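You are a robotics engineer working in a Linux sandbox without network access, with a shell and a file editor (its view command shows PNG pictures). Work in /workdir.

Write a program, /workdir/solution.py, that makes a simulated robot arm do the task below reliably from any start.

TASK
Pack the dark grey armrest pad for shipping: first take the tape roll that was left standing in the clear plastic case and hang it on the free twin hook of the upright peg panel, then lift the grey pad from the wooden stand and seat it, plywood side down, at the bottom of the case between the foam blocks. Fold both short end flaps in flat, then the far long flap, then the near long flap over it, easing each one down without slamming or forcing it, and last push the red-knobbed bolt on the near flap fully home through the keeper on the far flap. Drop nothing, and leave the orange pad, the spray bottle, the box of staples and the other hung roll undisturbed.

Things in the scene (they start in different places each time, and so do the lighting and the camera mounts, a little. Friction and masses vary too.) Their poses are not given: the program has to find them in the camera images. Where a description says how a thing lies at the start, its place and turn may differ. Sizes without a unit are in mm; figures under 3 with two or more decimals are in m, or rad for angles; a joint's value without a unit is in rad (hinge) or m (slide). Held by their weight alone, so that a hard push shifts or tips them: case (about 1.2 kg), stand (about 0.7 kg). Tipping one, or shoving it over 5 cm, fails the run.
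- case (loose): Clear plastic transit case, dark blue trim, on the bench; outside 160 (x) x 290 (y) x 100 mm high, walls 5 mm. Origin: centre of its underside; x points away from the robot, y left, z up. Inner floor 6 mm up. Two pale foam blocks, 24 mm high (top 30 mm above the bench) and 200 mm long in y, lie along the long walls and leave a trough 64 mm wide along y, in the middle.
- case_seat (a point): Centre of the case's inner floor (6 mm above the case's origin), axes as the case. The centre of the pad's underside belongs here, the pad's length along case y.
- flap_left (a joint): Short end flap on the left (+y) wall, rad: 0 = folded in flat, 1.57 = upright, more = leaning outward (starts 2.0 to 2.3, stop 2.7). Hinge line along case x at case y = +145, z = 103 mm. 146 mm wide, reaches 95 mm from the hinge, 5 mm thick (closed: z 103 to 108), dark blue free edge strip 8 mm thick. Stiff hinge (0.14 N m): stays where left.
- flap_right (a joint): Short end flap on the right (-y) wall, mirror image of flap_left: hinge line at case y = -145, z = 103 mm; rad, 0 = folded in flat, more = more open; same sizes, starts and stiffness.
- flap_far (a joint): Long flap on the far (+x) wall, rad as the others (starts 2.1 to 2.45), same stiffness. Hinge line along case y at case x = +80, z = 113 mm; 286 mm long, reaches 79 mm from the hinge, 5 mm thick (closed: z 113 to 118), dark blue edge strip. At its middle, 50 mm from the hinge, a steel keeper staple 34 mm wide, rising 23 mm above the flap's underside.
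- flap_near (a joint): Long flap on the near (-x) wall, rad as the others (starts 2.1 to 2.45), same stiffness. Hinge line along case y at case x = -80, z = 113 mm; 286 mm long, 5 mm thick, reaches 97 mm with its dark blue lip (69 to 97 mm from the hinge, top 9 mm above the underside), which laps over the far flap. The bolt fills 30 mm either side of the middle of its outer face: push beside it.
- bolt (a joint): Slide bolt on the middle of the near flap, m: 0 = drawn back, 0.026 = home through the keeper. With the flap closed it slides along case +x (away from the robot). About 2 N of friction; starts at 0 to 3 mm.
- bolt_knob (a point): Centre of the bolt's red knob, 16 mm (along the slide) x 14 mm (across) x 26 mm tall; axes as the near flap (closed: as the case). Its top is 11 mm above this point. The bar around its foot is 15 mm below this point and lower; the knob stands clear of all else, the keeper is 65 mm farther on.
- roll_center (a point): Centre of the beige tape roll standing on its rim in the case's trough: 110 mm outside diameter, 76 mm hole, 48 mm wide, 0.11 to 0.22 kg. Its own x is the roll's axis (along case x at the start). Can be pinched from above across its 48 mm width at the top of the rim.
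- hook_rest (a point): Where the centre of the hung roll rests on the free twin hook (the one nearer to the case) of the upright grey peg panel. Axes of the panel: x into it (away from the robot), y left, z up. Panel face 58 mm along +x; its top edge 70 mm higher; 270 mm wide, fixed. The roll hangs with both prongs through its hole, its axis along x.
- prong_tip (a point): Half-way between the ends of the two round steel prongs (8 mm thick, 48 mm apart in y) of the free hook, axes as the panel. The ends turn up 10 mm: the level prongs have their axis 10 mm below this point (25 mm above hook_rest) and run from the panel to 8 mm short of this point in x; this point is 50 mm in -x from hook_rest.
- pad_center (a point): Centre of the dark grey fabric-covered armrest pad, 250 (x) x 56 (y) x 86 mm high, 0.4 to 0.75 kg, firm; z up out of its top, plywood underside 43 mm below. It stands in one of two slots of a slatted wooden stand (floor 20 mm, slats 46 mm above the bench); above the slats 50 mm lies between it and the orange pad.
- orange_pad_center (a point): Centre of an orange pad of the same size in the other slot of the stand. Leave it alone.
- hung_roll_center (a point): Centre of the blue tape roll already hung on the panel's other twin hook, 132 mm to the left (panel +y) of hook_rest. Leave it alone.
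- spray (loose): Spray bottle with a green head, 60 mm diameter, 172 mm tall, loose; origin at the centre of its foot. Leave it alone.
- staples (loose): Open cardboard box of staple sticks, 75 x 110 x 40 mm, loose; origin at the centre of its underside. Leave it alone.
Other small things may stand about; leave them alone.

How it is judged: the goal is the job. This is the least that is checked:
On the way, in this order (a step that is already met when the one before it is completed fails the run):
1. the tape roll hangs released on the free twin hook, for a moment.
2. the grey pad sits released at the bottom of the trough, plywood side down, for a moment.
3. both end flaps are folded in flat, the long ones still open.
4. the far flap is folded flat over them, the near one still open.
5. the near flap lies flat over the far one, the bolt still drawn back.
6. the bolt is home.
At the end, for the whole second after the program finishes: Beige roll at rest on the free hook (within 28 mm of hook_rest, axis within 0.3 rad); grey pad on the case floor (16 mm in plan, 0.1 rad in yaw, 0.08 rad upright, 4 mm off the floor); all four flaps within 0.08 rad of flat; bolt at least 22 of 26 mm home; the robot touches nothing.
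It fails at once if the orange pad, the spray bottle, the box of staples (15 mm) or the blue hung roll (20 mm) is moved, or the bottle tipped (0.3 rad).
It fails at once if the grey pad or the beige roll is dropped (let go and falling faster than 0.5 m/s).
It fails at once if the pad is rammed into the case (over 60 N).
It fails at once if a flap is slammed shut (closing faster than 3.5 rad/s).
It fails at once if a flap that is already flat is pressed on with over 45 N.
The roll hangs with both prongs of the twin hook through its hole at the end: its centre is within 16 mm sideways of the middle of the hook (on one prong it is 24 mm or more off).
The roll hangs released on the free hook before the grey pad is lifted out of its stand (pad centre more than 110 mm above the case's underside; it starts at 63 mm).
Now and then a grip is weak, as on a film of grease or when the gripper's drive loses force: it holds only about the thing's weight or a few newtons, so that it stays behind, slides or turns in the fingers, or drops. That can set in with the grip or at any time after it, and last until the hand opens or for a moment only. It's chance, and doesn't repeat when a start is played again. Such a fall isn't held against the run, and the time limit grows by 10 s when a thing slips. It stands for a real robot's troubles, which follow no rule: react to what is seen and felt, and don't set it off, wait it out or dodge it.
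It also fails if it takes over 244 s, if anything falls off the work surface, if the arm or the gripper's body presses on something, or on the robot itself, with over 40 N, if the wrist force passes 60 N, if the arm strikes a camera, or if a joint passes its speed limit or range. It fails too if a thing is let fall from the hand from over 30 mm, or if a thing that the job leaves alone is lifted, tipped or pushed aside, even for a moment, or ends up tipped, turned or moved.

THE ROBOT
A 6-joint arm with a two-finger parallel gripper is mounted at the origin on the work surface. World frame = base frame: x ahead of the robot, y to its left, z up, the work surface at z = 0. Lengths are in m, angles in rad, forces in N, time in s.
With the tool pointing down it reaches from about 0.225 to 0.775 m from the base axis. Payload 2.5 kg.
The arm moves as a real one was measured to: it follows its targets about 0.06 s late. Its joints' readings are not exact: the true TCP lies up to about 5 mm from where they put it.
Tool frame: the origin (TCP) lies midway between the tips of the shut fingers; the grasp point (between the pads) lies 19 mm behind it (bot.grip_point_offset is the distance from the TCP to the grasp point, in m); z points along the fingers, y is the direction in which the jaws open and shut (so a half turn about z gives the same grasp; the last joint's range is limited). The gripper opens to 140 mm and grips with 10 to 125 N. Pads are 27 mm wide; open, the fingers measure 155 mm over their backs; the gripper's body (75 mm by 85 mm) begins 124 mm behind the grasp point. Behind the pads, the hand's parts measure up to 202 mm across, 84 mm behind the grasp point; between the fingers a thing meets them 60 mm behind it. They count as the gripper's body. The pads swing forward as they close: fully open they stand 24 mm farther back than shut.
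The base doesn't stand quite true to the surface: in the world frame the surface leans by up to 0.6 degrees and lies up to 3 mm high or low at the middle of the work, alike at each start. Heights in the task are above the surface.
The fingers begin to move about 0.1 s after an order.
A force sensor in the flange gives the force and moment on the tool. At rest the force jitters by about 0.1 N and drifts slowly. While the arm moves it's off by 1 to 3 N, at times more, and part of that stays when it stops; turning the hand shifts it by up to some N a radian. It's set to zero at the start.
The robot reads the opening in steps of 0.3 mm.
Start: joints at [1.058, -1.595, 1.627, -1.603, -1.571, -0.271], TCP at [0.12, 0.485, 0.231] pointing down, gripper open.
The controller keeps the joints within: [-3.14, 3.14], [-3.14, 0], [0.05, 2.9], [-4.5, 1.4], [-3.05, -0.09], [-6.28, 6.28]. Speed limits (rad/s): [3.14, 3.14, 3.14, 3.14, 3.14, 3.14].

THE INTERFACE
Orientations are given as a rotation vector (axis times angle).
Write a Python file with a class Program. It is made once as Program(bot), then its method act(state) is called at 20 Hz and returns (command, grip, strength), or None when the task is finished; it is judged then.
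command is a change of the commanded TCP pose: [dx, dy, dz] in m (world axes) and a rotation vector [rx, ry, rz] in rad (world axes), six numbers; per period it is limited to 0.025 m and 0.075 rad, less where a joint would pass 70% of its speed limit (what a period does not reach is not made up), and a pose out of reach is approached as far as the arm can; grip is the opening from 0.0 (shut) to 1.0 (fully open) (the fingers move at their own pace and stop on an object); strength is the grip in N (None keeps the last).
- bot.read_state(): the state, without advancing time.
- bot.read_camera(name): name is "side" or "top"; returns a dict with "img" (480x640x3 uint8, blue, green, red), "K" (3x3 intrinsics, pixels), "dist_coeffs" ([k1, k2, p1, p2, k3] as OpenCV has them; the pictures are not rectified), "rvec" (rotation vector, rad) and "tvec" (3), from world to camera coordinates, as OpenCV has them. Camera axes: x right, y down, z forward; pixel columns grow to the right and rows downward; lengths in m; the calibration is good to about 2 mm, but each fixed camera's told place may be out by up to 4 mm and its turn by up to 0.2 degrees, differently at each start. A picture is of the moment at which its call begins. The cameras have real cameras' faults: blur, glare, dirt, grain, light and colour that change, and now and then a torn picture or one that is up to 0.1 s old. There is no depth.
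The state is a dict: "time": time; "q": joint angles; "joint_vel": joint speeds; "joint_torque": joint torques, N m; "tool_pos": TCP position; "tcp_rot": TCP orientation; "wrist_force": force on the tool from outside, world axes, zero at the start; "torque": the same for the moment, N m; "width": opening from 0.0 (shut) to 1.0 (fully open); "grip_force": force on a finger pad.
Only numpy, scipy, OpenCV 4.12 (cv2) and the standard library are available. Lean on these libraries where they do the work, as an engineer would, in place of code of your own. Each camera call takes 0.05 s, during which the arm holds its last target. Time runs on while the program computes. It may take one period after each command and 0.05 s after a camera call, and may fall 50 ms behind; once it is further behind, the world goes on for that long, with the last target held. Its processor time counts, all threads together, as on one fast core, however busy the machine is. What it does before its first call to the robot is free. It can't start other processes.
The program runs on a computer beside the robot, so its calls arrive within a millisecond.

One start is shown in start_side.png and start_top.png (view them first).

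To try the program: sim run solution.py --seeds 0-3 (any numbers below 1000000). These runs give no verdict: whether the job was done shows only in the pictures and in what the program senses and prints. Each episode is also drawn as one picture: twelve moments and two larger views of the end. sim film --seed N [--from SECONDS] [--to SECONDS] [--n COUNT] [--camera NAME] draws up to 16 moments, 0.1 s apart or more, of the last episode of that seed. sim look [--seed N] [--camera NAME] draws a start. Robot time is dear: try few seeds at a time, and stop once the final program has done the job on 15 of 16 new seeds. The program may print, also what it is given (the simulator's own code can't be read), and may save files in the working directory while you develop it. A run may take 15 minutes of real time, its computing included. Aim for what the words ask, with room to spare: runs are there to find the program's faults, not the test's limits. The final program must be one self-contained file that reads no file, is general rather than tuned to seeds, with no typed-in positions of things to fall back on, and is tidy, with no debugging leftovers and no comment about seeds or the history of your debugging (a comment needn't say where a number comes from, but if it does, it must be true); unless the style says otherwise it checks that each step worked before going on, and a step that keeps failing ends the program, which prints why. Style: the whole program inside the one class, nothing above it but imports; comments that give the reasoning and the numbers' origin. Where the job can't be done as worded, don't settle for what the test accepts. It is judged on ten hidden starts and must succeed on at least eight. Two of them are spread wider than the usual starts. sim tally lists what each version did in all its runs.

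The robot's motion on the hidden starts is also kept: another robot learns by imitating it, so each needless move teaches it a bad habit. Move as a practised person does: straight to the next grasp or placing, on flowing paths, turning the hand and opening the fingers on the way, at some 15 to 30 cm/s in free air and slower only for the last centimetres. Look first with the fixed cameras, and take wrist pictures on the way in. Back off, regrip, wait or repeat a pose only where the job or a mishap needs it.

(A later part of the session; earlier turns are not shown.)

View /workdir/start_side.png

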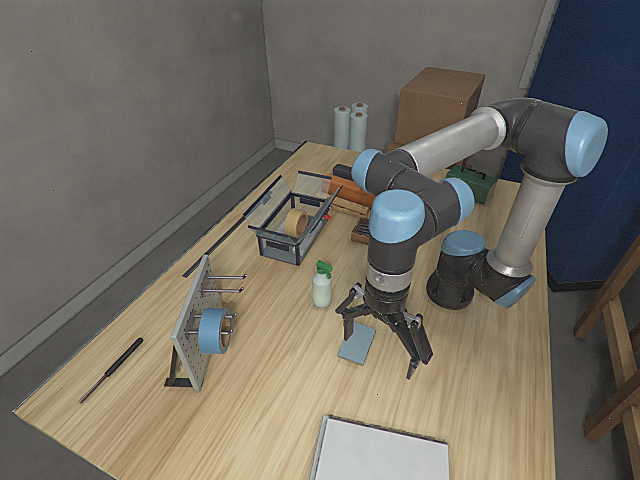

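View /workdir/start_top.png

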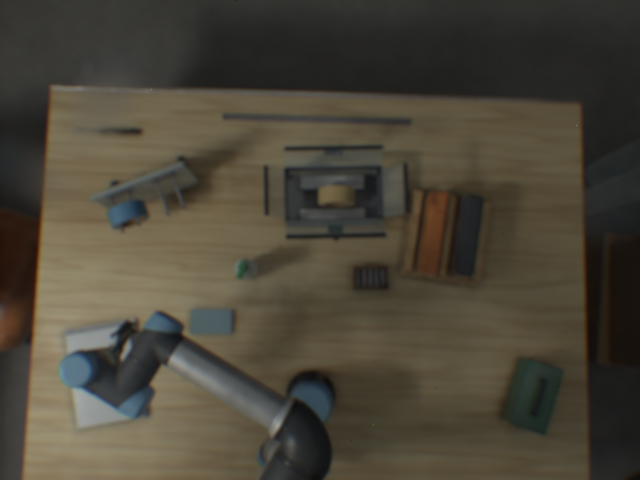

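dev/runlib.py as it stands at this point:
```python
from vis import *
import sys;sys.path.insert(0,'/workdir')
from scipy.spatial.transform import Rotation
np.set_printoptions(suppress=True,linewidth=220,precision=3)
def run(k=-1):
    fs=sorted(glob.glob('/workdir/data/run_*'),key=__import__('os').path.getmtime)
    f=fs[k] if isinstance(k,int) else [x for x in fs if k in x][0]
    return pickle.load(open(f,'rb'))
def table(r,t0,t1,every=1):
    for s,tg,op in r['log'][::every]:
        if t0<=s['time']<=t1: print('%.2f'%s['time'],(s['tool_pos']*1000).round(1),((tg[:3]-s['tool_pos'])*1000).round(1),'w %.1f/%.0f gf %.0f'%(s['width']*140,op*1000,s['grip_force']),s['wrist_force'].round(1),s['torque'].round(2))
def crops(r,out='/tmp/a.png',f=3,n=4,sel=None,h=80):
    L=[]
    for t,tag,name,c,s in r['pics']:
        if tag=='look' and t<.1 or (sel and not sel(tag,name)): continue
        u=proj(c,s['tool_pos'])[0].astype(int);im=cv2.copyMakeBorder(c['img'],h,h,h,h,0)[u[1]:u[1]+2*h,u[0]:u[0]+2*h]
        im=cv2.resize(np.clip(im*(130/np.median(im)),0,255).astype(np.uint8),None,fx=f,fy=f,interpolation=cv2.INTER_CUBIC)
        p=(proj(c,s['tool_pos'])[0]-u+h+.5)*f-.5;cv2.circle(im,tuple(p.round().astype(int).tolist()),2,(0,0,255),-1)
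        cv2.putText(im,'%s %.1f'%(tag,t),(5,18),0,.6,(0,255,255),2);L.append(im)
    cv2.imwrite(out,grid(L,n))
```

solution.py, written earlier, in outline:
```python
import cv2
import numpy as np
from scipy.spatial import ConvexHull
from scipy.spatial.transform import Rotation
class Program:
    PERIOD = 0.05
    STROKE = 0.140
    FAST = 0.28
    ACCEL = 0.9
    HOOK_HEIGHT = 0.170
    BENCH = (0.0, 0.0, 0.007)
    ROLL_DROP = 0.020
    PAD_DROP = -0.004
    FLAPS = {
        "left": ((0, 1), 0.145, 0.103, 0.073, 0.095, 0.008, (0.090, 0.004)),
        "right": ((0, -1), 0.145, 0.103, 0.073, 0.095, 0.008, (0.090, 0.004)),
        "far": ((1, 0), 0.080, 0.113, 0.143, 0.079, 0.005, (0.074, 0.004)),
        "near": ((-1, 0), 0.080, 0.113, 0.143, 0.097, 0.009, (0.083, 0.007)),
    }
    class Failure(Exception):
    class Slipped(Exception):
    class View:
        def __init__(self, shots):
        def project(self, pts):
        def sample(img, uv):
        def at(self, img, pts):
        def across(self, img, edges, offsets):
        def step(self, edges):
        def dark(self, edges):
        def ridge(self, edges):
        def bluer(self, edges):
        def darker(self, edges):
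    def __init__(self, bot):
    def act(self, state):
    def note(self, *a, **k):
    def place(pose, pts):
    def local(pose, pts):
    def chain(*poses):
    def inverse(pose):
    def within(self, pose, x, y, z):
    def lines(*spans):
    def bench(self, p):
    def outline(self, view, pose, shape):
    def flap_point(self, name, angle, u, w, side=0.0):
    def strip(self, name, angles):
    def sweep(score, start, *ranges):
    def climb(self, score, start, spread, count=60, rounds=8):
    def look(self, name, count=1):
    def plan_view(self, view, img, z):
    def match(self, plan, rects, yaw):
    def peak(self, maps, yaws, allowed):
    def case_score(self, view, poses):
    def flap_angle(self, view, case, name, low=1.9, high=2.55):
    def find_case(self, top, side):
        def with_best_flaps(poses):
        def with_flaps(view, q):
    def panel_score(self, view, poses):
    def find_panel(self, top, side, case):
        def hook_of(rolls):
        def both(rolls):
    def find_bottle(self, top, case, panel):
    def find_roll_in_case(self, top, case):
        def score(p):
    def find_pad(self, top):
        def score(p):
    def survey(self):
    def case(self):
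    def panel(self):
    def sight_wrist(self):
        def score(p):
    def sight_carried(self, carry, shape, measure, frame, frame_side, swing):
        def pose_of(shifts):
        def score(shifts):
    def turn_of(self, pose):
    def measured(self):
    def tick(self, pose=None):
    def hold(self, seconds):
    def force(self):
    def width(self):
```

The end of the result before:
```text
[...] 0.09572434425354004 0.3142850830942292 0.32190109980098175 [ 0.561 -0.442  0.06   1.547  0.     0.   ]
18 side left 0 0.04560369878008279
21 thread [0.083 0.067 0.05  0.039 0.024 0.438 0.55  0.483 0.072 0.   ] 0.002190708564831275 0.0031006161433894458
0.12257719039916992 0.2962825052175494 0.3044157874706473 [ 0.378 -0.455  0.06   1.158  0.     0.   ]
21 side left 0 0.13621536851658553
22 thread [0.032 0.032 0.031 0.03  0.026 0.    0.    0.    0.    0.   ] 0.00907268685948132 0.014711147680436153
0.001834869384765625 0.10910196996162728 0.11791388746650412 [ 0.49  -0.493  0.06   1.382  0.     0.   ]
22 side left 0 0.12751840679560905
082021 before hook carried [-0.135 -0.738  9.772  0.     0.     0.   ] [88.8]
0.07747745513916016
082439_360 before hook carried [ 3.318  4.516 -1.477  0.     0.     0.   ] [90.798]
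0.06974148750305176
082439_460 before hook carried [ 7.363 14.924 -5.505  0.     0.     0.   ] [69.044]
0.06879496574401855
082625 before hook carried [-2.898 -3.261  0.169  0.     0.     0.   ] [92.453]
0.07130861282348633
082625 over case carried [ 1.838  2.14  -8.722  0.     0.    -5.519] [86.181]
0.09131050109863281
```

```bash
cd /workdir/dev; cat > t10.py <<'E'
from runlib import *
from solution import Program
class Bot:
    def __init__(s,d): s.d=d;s.n={'top':0,'side':0}
    def read_camera(s,n): s.n[n]+=1; return s.d[n][(s.n[n]-1)%3]
p=Program(Bot(load(21)));p.survey()
b0=p.local(p.panel_top,p.bottle)-(0,0,.17);b0=b0[ConvexHull(b0[:,:2]).vertices];print(b0*1000)
prongs=np.array([(x,y,z) for y in(-.024,.024) for x,z in [(-.05,.035)]+[(x,.025) for x in np.arange(-.042,.03,.01)]])
knots=np.array([-0.092,-0.07,-0.048,-0.026,-0.003]);xs=np.linspace(knots[0],knots[-1],17);S=np.array([np.interp(xs,knots,r) for r in np.eye(5)])
def gap(q,pts):
    y,z,yaw,pit=((q[:,5*k:5*k+5]@S)[...,None] for k in range(4));y=y*.05;z=z*.05
    dx,dy,dz=pts[:,0]-xs[:,None],pts[:,1]-y,pts[:,2]-z
    al=(dx*np.cos(yaw)+dy*np.sin(yaw))*np.cos(pit)-dz*np.sin(pit)
    ra=abs(np.sqrt(dx*dx+dy*dy+dz*dz-al*al)-.0465)-.0085;al=abs(al)-.024
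    return np.hypot(np.maximum(al,0),np.maximum(ra,0))+np.minimum(np.maximum(al,ra),0)
for off in((0,0),(-.01,0),(0,.02),(-.015,.03)):
  b=b0+(*off,0);b=np.r_[b,b-(0,0,.012)]
  for free in (0,1):
    def cost(q): return np.log((np.exp(-(gap(q,prongs)-.004)/.002).sum(-1)+np.exp(-(gap(q,b)-.001)/.002).sum(-1)).mean(1))+.1*(q[:,10:]**2).sum(1)
    def fg(x):
        c=cost(np.r_[x[None],x+1e-5*np.eye(20)]);return c[0],(c[1:]-c[0])/1e-5
    x0=np.r_[np.zeros(5),np.array([.085,.06,.04,.03,.026])/.05,np.zeros(5),.5,.5,.35,.15,0]
    bd=[(-.2*free,.2*free)]*4+[(0,0)]+[(0,3)]*5+[(-.4*free,.4*free)]*4+[(0,0)]+[(0,.55)]*4+[(0,0)]
    t=time.time();o=minimize(fg,x0,jac=True,bounds=bd,options=dict(maxiter=30))
    print(off,free,o.x.round(2),gap(o.x[None],prongs).min()-.004,gap(o.x[None],b).min(),time.time()-t)
r=run('082625')
for t,tag,n,c,s in r['pics']:
    if n=='side' and tag=='over case':
        v=Program.View([c]);p.state=s;A=[]
        for sh in((0,0,0),(.0018,.002,-.0087)):
            q=p.chain(r['fits']['case'][1],p.inverse(r['case']),p.measured(),np.r_[np.add(sh,(0,0,.004)),0,0,0])
            A.append(draw(v,[(p.place(q,p.outline(v,q,p.pad_shape)),(0,0,255))],(*(v.project(s['tool_pos'])-45).astype(int),90,90),9))
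        cv2.imwrite('/tmp/a.png',np.hstack(A))
E
python3 t10.py
```

View /tmp/a.png

```text
[[-105.239  -42.728    1.597]
 [-103.245  -46.474    1.597]
 [ -94.638  -49.101    1.597]
 [ -85.154  -48.86     1.597]
 [ -71.925  -46.625    1.597]
 [ -68.18   -44.631    1.597]
 [ -63.559  -39.769    1.597]
 [ -62.683  -36.899    1.597]
 [ -64.676  -33.154    1.597]
 [ -73.284  -30.527    1.597]
 [ -79.898  -31.644    1.597]
 [-100.618  -37.866    1.597]
 [-104.363  -39.859    1.597]]
(0, 0) 0 [0.   0.   0.   0.   0.   1.84 1.36 0.99 0.76 0.39 0.   0.   0.   0.   0.   0.06 0.55 0.55 0.23 0.  ] 0.003291014925845402 0.00262116846651457 0.06827354431152344
(0, 0) 1 [ 0.    0.15  0.13 -0.    0.    1.7   1.4   0.96  0.73  0.37 -0.   -0.13 -0.38  0.02  0.    0.39  0.55  0.55  0.21  0.  ] 0.0020797091239703573 0.002729900523134779 0.04583024978637695
(-0.01, 0) 0 [0.   0.   0.   0.   0.   3.   1.28 0.94 0.64 0.45 0.   0.   0.   0.   0.   0.03 0.55 0.55 0.23 0.  ] 0.0049638326334546755 0.004182022085598876 0.060970306396484375
(-0.01, 0) 1 [ 0.05  0.2   0.1  -0.01  0.    1.72  1.26  0.91  0.59  0.47  0.03 -0.24 -0.32  0.02  0.    0.1   0.55  0.55  0.13  0.  ] 0.0046717051894959415 0.00480751619456074 0.06200671195983887
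(0, 0.02) 0 [0.   0.   0.   0.   0.   1.7  2.29 0.37 0.36 0.54 0.   0.   0.   0.   0.   0.   0.55 0.02 0.   0.  ] -0.0016101148152924093 -0.007474411867261825 0.06484317779541016
(0, 0.02) 1 [ 0.   -0.1  -0.2   0.09  0.    1.7   1.95  0.45  0.43  0.52 -0.   -0.05  0.28  0.03  0.    0.43  0.5   0.01  0.09  0.  ] -0.0023579862861515706 -0.004779505892883708 0.04242420196533203
(-0.015, 0.03) 0 [0.   0.   0.   0.   0.   2.26 1.42 1.08 0.63 0.45 0.   0.   0.   0.   0.   0.   0.55 0.55 0.04 0.  ] 0.0016839229395572176 0.0020590771181779807 0.06690812110900879
(-0.015, 0.03) 1 [ 0.01  0.2   0.14 -0.04  0.    1.74  1.43  1.08  0.57  0.51  0.   -0.15 -0.4   0.05  0.    0.08  0.55  0.55  0.    0.  ] 0.0016259932312236887 0.002751833874440765 0.06918883323669434
```

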